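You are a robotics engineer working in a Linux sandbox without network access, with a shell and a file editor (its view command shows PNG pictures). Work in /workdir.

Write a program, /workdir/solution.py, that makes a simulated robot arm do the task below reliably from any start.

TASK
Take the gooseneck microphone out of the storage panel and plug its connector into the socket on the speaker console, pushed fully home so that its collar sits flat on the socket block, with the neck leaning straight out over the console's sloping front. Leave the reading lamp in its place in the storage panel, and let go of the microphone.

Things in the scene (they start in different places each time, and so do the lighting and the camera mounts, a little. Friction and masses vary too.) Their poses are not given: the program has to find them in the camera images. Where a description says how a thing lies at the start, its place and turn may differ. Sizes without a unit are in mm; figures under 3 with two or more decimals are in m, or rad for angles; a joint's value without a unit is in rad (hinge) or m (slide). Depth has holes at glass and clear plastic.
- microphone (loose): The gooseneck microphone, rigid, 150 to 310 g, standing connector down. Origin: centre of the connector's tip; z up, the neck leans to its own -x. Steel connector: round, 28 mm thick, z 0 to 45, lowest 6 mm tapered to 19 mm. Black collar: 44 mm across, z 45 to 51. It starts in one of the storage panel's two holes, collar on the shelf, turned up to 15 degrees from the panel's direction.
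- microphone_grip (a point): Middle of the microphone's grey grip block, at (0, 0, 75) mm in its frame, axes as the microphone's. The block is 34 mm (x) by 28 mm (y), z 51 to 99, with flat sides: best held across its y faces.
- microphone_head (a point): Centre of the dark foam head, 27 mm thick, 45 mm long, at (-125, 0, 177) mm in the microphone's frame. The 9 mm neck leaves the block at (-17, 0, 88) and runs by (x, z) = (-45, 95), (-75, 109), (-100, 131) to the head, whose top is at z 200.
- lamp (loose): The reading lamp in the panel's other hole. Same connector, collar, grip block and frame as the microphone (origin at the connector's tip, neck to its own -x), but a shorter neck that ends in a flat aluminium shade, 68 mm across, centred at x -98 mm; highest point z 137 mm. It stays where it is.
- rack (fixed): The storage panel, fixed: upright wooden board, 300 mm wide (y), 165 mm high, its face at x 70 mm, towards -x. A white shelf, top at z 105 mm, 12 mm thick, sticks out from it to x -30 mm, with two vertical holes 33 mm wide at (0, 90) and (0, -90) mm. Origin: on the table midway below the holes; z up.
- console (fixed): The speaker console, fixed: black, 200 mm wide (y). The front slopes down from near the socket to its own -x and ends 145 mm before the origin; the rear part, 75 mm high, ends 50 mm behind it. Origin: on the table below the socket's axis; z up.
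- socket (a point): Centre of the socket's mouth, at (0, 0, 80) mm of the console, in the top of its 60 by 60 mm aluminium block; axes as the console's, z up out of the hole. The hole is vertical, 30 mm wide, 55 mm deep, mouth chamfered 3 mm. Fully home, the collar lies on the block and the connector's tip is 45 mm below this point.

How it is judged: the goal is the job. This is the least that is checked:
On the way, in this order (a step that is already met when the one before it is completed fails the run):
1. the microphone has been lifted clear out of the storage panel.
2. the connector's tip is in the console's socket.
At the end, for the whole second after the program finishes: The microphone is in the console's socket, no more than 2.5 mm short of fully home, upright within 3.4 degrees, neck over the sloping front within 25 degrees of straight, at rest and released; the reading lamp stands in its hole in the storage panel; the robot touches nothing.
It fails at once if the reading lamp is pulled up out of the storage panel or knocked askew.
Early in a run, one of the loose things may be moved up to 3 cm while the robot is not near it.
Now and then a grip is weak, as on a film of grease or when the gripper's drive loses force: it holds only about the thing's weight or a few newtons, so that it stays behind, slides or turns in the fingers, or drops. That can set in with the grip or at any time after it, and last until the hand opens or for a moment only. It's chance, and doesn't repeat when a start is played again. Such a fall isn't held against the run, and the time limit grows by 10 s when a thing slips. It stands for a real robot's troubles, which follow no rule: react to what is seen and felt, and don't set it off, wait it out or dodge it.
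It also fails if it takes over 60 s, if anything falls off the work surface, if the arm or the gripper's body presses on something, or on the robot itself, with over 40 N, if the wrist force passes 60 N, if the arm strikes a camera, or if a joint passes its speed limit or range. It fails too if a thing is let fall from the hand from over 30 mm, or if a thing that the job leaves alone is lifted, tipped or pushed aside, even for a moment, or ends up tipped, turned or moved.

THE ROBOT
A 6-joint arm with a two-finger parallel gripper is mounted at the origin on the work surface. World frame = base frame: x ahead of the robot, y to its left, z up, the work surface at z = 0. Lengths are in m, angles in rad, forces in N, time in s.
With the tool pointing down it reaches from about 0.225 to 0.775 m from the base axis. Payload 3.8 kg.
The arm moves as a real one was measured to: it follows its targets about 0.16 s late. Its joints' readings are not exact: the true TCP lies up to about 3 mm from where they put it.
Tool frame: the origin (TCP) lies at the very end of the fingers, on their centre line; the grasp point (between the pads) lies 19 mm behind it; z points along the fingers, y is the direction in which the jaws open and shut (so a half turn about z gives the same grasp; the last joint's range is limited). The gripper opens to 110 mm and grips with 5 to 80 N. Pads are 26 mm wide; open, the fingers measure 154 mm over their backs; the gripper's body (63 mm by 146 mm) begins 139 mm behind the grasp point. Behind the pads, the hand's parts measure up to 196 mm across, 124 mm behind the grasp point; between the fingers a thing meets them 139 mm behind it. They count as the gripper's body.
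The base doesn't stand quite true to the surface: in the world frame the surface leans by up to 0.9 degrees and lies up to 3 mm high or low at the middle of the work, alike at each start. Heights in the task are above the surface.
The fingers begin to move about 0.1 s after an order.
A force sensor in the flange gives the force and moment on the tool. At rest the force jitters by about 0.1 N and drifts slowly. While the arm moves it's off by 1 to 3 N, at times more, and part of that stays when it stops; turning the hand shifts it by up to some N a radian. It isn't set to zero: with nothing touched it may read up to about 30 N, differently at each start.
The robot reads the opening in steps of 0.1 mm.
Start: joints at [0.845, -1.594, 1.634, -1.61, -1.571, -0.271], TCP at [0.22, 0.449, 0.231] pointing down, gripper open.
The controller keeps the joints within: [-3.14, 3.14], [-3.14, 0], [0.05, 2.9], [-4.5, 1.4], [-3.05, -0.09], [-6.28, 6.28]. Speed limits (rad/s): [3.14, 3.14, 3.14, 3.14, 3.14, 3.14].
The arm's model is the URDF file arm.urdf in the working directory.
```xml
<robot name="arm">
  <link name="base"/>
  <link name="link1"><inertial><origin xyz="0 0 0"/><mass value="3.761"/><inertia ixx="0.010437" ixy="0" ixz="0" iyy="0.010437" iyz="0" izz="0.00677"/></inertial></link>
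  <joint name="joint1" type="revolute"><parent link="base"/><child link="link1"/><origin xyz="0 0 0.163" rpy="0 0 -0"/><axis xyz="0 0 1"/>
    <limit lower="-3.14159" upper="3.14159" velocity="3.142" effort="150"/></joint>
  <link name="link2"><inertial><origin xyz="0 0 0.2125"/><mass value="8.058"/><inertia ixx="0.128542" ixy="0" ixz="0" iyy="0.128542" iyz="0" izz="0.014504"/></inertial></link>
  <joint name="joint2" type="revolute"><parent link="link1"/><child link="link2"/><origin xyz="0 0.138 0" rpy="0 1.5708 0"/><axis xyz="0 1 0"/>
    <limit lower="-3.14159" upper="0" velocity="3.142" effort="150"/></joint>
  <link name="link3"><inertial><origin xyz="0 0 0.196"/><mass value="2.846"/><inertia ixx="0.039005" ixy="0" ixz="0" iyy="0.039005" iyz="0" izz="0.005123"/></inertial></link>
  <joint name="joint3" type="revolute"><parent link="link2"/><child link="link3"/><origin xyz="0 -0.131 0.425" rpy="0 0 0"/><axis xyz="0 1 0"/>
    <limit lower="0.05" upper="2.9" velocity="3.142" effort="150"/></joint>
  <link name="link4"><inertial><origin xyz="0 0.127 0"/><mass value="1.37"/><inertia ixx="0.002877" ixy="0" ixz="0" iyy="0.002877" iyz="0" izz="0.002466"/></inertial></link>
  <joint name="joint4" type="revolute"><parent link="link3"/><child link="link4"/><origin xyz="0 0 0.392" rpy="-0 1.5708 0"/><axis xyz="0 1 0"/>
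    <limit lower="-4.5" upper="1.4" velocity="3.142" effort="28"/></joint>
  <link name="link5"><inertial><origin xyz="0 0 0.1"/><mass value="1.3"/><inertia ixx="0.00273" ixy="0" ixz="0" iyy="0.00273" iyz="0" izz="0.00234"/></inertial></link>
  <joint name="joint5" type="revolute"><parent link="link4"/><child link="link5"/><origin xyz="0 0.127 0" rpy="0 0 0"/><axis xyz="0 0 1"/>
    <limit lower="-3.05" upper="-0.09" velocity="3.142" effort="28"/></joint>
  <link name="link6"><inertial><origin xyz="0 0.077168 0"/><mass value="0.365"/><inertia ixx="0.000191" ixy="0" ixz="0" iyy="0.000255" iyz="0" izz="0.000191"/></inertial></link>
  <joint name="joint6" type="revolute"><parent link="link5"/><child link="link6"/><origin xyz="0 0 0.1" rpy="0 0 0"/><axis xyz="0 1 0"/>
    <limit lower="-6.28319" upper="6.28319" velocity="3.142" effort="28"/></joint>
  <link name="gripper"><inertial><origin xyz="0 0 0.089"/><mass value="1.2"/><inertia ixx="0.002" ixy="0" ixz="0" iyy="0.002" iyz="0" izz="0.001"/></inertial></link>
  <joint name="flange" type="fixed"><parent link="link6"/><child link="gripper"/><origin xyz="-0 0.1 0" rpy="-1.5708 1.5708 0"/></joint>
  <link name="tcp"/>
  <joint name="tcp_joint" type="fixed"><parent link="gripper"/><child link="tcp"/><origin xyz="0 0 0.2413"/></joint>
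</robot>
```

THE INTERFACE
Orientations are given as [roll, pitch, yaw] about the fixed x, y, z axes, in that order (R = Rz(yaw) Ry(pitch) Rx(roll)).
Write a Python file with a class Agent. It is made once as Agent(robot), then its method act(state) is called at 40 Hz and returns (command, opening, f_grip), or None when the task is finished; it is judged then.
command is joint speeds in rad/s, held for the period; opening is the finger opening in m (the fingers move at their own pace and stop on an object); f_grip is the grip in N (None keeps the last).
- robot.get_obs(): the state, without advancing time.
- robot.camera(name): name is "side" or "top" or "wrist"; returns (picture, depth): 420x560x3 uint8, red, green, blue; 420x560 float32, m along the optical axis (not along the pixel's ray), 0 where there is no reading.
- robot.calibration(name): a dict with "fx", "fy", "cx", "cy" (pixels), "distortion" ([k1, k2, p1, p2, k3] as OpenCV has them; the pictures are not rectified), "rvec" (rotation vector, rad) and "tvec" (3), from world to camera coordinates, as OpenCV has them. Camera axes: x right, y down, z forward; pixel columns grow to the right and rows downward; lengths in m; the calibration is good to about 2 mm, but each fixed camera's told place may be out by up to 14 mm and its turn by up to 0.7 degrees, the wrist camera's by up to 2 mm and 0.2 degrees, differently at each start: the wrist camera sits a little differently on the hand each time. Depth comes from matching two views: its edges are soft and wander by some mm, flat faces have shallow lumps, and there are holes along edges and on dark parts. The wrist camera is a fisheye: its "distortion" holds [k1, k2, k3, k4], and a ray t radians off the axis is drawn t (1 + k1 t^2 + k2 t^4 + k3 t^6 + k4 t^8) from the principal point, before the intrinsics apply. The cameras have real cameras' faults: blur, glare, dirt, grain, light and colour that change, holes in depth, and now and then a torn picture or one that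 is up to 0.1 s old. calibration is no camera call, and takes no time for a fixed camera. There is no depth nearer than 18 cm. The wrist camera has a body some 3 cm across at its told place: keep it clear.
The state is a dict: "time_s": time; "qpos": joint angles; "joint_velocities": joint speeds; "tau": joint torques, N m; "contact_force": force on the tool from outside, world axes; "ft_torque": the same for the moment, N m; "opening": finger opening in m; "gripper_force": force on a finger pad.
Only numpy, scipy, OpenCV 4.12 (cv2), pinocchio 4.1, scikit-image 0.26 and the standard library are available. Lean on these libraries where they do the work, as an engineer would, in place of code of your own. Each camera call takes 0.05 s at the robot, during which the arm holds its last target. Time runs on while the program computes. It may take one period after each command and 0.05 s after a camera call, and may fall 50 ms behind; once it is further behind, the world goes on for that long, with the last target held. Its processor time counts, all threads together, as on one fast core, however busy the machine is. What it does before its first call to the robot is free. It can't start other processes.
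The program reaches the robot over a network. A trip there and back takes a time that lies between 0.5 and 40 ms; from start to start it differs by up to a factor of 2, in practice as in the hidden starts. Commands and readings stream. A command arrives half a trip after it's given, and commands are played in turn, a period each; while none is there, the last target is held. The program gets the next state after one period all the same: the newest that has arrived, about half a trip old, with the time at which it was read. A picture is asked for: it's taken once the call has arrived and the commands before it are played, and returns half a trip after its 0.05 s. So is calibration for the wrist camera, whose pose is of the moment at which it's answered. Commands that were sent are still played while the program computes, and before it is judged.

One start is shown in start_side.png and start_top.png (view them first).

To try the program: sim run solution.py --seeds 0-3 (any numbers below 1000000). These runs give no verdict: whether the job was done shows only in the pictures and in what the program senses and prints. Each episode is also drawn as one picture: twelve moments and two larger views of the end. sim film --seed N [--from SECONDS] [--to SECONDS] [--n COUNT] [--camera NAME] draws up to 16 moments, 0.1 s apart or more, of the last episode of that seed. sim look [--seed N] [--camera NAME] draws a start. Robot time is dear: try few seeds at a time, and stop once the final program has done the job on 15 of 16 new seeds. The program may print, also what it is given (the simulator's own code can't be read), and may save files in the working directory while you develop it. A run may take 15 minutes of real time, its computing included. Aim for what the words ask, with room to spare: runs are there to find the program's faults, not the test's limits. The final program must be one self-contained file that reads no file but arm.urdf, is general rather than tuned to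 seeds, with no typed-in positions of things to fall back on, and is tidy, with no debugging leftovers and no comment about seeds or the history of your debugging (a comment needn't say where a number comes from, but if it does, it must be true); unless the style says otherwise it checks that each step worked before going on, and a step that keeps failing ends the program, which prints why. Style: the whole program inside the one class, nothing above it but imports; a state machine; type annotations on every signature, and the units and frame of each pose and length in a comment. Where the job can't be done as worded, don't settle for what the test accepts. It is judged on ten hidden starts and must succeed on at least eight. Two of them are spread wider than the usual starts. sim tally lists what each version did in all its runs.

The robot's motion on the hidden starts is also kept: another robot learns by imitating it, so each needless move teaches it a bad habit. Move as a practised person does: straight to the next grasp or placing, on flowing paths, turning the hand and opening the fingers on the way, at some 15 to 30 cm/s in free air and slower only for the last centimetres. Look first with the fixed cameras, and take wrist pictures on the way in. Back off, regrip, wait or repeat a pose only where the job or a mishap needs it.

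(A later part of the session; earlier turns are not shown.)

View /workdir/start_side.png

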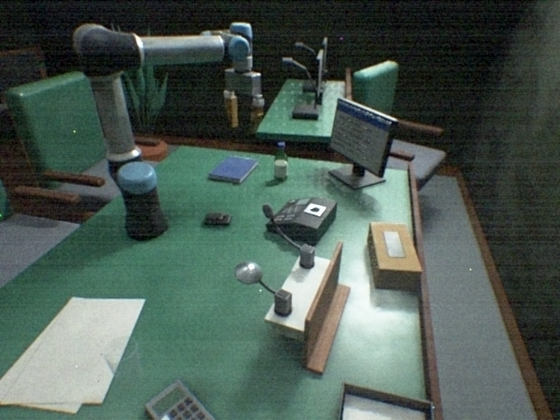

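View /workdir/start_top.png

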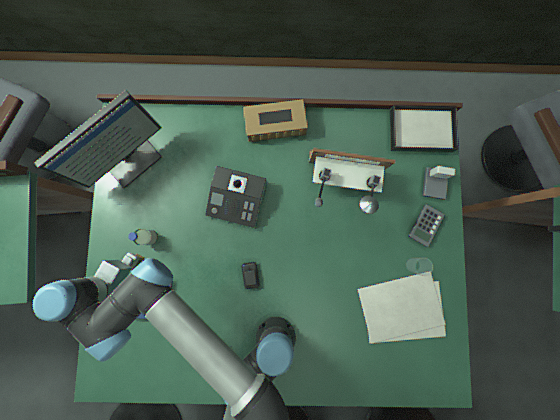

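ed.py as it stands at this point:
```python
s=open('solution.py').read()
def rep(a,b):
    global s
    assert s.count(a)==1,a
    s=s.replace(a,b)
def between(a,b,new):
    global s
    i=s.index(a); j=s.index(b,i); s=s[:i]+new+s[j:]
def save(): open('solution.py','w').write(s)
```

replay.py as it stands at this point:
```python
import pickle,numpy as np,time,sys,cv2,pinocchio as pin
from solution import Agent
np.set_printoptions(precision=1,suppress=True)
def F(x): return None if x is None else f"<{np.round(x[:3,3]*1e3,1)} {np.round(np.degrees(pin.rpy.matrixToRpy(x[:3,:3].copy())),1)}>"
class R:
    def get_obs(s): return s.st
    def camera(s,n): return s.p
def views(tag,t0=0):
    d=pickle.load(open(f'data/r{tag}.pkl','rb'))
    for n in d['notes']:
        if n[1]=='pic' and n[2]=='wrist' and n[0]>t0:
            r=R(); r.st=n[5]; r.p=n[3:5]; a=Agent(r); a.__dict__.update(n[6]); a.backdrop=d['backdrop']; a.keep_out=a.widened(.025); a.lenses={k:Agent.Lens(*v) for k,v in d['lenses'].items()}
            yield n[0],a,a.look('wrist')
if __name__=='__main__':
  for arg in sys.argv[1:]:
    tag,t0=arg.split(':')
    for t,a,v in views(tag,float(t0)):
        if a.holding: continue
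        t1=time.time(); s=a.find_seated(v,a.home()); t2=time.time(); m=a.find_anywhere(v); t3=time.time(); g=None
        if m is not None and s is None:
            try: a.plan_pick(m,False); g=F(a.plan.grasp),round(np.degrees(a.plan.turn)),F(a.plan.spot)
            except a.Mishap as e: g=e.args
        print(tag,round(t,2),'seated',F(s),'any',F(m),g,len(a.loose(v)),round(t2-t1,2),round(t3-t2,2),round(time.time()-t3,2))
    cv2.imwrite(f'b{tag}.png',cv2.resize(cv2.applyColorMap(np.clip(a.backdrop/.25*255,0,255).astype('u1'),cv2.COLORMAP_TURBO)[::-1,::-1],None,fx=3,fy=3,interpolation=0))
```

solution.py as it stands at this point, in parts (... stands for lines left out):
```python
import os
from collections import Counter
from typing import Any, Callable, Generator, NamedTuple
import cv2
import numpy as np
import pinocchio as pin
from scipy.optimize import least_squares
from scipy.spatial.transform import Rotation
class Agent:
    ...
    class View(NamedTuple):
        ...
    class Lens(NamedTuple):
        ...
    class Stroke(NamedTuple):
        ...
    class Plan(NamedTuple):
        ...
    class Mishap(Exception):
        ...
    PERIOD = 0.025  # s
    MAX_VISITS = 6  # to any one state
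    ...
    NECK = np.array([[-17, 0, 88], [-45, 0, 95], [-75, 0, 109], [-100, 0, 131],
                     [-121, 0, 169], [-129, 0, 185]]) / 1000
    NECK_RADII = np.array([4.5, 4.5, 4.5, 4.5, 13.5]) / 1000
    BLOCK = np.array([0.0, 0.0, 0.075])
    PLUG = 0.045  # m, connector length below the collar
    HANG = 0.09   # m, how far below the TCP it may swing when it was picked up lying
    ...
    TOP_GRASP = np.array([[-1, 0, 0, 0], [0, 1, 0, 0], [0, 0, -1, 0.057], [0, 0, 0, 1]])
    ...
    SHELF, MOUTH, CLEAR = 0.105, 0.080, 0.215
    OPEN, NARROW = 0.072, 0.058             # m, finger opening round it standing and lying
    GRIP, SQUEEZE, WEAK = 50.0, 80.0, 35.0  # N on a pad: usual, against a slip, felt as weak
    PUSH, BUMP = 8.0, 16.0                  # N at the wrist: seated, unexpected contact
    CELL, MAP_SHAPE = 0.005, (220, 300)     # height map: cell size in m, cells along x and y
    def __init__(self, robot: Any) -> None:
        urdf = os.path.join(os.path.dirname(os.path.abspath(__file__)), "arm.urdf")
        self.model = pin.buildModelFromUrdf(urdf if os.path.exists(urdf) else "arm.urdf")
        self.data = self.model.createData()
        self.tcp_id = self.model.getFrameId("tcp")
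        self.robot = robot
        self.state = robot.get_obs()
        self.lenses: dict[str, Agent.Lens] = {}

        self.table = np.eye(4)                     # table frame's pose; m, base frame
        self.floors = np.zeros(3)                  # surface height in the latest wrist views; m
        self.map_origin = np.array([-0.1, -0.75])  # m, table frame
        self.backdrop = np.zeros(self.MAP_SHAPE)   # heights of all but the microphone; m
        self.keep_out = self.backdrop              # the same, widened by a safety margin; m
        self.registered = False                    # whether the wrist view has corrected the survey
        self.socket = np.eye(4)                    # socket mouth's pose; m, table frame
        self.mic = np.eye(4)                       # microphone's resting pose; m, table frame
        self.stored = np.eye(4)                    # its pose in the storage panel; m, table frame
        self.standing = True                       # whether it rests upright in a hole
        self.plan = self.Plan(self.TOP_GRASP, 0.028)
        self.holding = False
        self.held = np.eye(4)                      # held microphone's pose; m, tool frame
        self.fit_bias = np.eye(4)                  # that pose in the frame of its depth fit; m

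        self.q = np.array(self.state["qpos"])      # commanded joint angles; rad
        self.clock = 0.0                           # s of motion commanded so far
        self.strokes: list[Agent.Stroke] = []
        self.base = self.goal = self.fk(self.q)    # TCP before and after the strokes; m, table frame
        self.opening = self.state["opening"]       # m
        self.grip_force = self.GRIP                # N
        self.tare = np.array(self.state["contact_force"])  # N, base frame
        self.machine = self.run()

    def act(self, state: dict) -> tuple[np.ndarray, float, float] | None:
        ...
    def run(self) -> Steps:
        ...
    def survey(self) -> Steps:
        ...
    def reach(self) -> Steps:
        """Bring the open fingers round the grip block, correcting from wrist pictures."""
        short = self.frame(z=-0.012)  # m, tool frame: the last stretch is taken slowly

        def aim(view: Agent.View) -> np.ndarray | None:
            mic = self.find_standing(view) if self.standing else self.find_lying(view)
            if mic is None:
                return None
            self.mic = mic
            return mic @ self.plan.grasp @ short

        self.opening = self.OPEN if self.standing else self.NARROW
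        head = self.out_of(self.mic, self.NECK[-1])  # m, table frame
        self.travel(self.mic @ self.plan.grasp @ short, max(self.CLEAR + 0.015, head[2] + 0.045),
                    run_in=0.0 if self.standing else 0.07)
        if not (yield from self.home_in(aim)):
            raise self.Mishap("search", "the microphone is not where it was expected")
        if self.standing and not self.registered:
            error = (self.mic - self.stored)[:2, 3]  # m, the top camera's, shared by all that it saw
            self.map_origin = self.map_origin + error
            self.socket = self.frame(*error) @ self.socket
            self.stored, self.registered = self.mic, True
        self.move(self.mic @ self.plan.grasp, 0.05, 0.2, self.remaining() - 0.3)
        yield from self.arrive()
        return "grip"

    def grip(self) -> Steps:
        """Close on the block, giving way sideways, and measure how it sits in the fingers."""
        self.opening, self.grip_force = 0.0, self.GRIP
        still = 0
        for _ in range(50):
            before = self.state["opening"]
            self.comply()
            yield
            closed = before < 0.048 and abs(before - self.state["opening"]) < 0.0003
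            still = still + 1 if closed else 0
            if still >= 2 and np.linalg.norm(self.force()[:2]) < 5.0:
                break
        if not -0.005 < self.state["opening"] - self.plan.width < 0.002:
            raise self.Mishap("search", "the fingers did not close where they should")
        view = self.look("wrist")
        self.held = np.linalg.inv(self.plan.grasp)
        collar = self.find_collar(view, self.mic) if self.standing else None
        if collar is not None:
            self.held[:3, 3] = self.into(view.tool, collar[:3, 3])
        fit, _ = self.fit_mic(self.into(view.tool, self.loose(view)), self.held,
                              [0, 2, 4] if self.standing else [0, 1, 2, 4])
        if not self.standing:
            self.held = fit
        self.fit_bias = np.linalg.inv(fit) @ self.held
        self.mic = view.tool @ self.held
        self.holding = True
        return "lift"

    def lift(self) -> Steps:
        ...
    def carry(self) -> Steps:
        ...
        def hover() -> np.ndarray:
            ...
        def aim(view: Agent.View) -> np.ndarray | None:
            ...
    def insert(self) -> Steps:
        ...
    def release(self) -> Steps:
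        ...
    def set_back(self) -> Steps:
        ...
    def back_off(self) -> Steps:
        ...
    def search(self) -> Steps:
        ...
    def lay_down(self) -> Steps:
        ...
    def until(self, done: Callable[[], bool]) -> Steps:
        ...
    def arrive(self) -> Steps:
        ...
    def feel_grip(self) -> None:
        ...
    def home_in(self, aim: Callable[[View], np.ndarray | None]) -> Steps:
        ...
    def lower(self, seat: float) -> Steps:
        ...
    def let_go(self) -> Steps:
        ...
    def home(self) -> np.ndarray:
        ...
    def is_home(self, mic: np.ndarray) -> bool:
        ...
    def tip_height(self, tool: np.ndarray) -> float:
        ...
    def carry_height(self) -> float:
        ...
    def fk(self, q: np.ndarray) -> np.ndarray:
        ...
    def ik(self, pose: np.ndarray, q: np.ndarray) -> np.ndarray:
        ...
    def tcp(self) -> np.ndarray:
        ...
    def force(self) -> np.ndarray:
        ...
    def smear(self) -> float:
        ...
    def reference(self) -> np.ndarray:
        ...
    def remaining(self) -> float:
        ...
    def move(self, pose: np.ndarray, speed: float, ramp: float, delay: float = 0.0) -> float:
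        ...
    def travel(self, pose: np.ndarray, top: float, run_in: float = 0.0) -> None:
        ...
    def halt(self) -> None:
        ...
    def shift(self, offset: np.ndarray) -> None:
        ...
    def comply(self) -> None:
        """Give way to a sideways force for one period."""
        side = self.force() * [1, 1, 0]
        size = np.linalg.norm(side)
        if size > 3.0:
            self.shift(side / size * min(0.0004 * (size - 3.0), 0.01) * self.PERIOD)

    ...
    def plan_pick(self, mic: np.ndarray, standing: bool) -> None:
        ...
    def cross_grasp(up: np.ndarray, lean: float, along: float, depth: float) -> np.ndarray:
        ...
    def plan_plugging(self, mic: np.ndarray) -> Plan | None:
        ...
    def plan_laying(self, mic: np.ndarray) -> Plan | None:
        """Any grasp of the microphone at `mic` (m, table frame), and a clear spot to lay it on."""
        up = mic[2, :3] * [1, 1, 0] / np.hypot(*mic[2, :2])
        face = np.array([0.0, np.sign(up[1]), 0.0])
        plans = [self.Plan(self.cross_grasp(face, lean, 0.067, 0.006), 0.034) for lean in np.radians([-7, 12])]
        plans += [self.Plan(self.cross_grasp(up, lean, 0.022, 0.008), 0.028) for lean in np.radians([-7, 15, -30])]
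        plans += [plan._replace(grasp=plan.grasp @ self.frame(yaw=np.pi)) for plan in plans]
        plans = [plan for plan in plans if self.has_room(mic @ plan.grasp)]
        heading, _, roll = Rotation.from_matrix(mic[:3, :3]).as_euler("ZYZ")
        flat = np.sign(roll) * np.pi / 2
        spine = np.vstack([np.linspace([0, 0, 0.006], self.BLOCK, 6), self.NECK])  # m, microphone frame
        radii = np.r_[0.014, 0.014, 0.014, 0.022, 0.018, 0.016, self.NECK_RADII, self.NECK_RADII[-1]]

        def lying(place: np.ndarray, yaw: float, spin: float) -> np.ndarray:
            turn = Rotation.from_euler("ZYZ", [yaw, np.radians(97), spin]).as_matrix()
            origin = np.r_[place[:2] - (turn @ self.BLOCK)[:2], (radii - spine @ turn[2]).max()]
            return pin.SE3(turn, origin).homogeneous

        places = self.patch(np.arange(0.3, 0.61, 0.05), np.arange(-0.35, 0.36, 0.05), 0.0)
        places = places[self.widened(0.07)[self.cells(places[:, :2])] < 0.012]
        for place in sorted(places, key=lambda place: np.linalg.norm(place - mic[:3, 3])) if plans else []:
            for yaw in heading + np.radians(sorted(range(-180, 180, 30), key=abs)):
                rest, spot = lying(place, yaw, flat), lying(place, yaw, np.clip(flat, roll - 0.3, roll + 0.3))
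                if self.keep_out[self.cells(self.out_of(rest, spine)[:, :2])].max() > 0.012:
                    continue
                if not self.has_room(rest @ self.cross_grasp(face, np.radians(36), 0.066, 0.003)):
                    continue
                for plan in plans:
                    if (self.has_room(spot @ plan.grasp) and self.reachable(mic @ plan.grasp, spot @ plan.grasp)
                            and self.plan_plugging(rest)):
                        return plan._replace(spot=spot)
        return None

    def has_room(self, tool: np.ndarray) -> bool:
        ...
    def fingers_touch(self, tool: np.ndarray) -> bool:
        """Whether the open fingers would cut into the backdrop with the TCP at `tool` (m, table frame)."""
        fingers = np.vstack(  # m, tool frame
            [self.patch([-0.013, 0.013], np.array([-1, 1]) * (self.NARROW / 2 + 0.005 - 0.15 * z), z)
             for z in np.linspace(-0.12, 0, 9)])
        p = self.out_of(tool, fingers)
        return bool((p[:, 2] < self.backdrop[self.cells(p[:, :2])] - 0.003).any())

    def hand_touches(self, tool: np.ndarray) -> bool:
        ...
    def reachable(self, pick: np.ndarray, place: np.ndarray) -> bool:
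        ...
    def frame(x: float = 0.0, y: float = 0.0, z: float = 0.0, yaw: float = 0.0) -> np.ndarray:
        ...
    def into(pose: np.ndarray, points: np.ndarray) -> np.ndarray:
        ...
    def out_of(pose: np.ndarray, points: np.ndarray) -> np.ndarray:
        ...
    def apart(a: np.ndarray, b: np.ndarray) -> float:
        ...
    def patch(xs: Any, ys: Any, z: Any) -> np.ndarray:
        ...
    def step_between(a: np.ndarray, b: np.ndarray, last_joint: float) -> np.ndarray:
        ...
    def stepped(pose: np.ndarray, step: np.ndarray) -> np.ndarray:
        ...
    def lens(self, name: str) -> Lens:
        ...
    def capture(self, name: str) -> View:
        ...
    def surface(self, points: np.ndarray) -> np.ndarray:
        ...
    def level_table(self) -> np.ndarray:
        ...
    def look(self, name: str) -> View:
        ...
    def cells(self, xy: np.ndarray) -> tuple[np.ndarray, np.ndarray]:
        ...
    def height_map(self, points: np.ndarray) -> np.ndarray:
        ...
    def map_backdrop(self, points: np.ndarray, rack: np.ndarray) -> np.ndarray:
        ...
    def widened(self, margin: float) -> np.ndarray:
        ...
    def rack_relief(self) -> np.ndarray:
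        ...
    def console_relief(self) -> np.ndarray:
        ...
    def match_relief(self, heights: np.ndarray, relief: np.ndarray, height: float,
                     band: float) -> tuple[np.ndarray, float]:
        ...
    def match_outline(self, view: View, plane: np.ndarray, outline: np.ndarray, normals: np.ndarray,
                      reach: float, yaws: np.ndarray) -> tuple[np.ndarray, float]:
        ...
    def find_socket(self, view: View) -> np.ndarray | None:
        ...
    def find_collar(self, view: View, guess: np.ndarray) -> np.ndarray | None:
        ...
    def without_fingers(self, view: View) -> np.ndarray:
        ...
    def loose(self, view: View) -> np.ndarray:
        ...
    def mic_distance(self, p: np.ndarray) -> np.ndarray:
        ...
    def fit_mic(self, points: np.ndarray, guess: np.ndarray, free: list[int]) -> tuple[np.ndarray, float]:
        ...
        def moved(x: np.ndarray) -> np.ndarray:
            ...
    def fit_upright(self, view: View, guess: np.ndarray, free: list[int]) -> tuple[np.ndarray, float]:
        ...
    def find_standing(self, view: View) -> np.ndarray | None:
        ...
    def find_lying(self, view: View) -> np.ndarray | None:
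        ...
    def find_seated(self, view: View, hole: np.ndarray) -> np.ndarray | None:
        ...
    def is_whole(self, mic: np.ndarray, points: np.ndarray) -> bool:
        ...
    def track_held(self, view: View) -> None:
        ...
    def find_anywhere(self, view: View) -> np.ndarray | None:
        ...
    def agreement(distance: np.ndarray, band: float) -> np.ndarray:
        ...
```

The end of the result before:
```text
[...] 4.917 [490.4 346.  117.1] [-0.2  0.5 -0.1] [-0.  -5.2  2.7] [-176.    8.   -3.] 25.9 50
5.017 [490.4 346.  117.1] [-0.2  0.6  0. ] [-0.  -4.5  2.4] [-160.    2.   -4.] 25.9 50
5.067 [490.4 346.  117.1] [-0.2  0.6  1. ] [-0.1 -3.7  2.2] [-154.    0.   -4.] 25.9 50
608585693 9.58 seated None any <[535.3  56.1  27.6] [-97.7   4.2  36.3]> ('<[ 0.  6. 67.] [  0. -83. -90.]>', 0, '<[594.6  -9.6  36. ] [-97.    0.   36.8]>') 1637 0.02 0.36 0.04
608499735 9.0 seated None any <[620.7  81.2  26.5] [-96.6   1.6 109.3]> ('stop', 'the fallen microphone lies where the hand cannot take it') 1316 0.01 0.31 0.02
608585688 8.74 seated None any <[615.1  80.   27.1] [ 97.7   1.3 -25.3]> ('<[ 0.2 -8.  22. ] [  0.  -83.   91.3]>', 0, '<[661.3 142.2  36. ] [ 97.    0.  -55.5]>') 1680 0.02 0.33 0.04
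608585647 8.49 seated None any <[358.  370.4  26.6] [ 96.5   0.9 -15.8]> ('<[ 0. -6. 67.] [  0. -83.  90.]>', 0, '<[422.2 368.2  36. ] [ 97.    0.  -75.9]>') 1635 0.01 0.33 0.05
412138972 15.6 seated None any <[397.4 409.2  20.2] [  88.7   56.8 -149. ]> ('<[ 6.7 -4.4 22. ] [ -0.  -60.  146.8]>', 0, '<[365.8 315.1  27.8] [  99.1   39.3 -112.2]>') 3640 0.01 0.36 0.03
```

```bash
cd /workdir; python3 - <<'E'
from ed import *
rep("""        plans += [self.Plan(self.cross_grasp(up, lean, 0.022, 0.008), 0.028) for lean in np.radians([-7, 15, -30])]
""","""        plans += [self.Plan(self.frame(yaw=about) @ self.cross_grasp(up, lean, 0.022, 0.007), 0.028)
                  for about in np.radians([0, 15, -15]) for lean in np.radians([-7, 15, -30])]
""")
rep("(p[:, 2] < self.backdrop[self.cells(p[:, :2])] - 0.003).any()","(p[:, 2] < np.maximum(self.backdrop[self.cells(p[:, :2])] - 0.003, 0.003)).any()")
rep("min(0.0004 *","min(0.0007 *")
rep("""        short = self.frame(z=-0.012)  # m, tool frame: the last stretch is taken slowly
""","""        grasp = self.plan.grasp @ self.frame(y=-self.middle)  # m, microphone frame
        slow = min(np.linalg.norm((self.mic @ grasp - self.goal)[:3, 3]), 0.012)  # m, the last stretch
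        short = self.frame(z=-slow)
""")
rep("return mic @ self.plan.grasp @ short","return mic @ grasp @ short")
rep("self.travel(self.mic @ self.plan.grasp @ short","self.travel(self.mic @ grasp @ short")
rep("self.move(self.mic @ self.plan.grasp, 0.05","self.move(self.mic @ grasp, 0.05")
rep("""        self.held = np.linalg.inv(self.plan.grasp)
""","""        self.held = self.frame(y=self.middle) @ np.linalg.inv(self.plan.grasp)
""")
rep("""collar[:3, 3])
""","""collar[:3, 3])
            self.middle = self.held[1, 3]
""")
rep("""        self.holding = False
        self.held = np.eye(4) ""","""        self.middle = 0.0                          # jaws' middle as the camera sees it; m, tool y
        self.holding = False
        self.held = np.eye(4) """)
save()
E
python3 replay.py 608499735:8; cat solution.py devtail.py drop.py > devdrop.py; sim run devdrop.py --seeds 22-25
```

```text
608499735 9.0 seated None any <[620.7  81.2  26.5] [-96.6   1.6 109.3]> ('<[-1.6  6.8 22. ] [  0.  -83.  -76.6]>', 0, '<[673.2  86.4  36. ] [-97.    0.   79.4]>') 1316 0.01 0.34 0.05
seed 22: ran (13.83 s, 1.02 s of it while the program computed)
  peaks (forces smoothed over 0.04 s; joint_speed as a share of its limit): {'wrist_N': 2.86, 'joint_speed': 0.22}
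  printed:
    5.5 s: the grip went weak
    8.4 s: the microphone slipped out of the fingers
    Traceback (most recent call last):
      File "/workdir/devdrop.py", line 1004, in act
        try: c=super().act(st)
               ~~~~~~~~~~~^^^^
      File "/workdir/devdrop.py", line 110, in act
        next(self.machine)
        ~~~~^^^^^^^^^^^^^^
      File "/workdir/devdrop.py", line 130, in run
        name = yield from states[name]()
               ^^^^^^^^^^^^^^^^^^^^^^^^^
      File "/workdir/devdrop.py", line 1030, in g
        s.note('state',n); s.cur=n; s.t_state=s.clock; return (yield from f(s))
                                                               ^^^^^^^^^^^^^^^
      File "/workdir/devdrop.py", line 320, in search
        self.plan_pick(mic, standing=False)
        ~~~~~~~~~~~~~~^^^^^^^^^^^^^^^^^^^^^
    TypeError: _wrap.<locals>.g() got an unexpected keyword argument 'standing'
    
    tag 768538114
    survey@0.0 reach@0.1 grip@5.0 lift@5.4 set_back@5.5 reach@5.7 grip@6.3 lift@6.7 carry@7.3 WEAK1@8.2 search@8.4 WEAK0@8.4
seed 23: ran (10.65 s, 0.42 s of it while the program computed)
  peaks (forces smoothed over 0.04 s; joint_speed as a share of its limit): {'wrist_N': 2.78, 'joint_speed': 0.22}
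  printed:
    7.3 s: the microphone slipped out of the fingers
    Traceback (most recent call last):
      File "/workdir/devdrop.py", line 1004, in act
        try: c=super().act(st)
               ~~~~~~~~~~~^^^^
      File "/workdir/devdrop.py", line 110, in act
        next(self.machine)
        ~~~~^^^^^^^^^^^^^^
      File "/workdir/devdrop.py", line 130, in run
        name = yield from states[name]()
               ^^^^^^^^^^^^^^^^^^^^^^^^^
      File "/workdir/devdrop.py", line 1030, in g
        s.note('state',n); s.cur=n; s.t_state=s.clock; return (yield from f(s))
                                                               ^^^^^^^^^^^^^^^
      File "/workdir/devdrop.py", line 320, in search
        self.plan_pick(mic, standing=False)
        ~~~~~~~~~~~~~~^^^^^^^^^^^^^^^^^^^^^
    TypeError: _wrap.<locals>.g() got an unexpected keyword argument 'standing'
    
    tag 768380385
    survey@0.0 reach@0.1 grip@4.9 lift@5.3 carry@6.0 WEAK1@7.1 search@7.3 WEAK0@7.3
seed 24: ran (10.1 s, 0.54 s of it while the program computed)
  peaks (forces smoothed over 0.04 s; joint_speed as a share of its limit): {'wrist_N': 3.17, 'joint_speed': 0.25}
  printed:
    6.7 s: the microphone slipped out of the fingers
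    Traceback (most recent call last):
      File "/workdir/devdrop.py", line 1004, in act
        try: c=super().act(st)
               ~~~~~~~~~~~^^^^
      File "/workdir/devdrop.py", line 110, in act
        next(self.machine)
        ~~~~^^^^^^^^^^^^^^
      File "/workdir/devdrop.py", line 130, in run
        name = yield from states[name]()
               ^^^^^^^^^^^^^^^^^^^^^^^^^
      File "/workdir/devdrop.py", line 1030, in g
        s.note('state',n); s.cur=n; s.t_state=s.clock; return (yield from f(s))
                                                               ^^^^^^^^^^^^^^^
      File "/workdir/devdrop.py", line 320, in search
        self.plan_pick(mic, standing=False)
        ~~~~~~~~~~~~~~^^^^^^^^^^^^^^^^^^^^^
    TypeError: _wrap.<locals>.g() got an unexpected keyword argument 'standing'
    
    tag 768476559
    survey@0.0 reach@0.1 grip@4.3 lift@4.7 carry@5.4 WEAK1@6.4 search@6.7 WEAK0@6.7
seed 25: ran (9.04 s, 0.46 s of it while the program computed)
  peaks (forces smoothed over 0.04 s; joint_speed as a share of its limit): {'wrist_N': 3.58, 'joint_speed': 0.25}
  printed:
    5.7 s: the microphone slipped out of the fingers
    Traceback (most recent call last):
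      File "/workdir/devdrop.py", line 1004, in act
        try: c=super().act(st)
               ~~~~~~~~~~~^^^^
      File "/workdir/devdrop.py", line 110, in act
        next(self.machine)
        ~~~~^^^^^^^^^^^^^^
      File "/workdir/devdrop.py", line 130, in run
        name = yield from states[name]()
               ^^^^^^^^^^^^^^^^^^^^^^^^^
      File "/workdir/devdrop.py", line 1030, in g
        s.note('state',n); s.cur=n; s.t_state=s.clock; return (yield from f(s))
                                                               ^^^^^^^^^^^^^^^
      File "/workdir/devdrop.py", line 320, in search
        self.plan_pick(mic, standing=False)
        ~~~~~~~~~~~~~~^^^^^^^^^^^^^^^^^^^^^
    TypeError: _wrap.<locals>.g() got an unexpected keyword argument 'standing'
    
    tag 768498460
    survey@0.0 reach@0.1 grip@2.9 lift@3.3 carry@4.0 WEAK1@5.4 search@5.7 WEAK0@5.7
seed 22 drawn, picture: /workdir/pics/film_43_22.png
seed 23 drawn, picture: /workdir/pics/film_43_23.png
seed 24 drawn, picture: /workdir/pics/film_43_24.png
seed 25 drawn, picture: /workdir/pics/film_43_25.png
4 run
```

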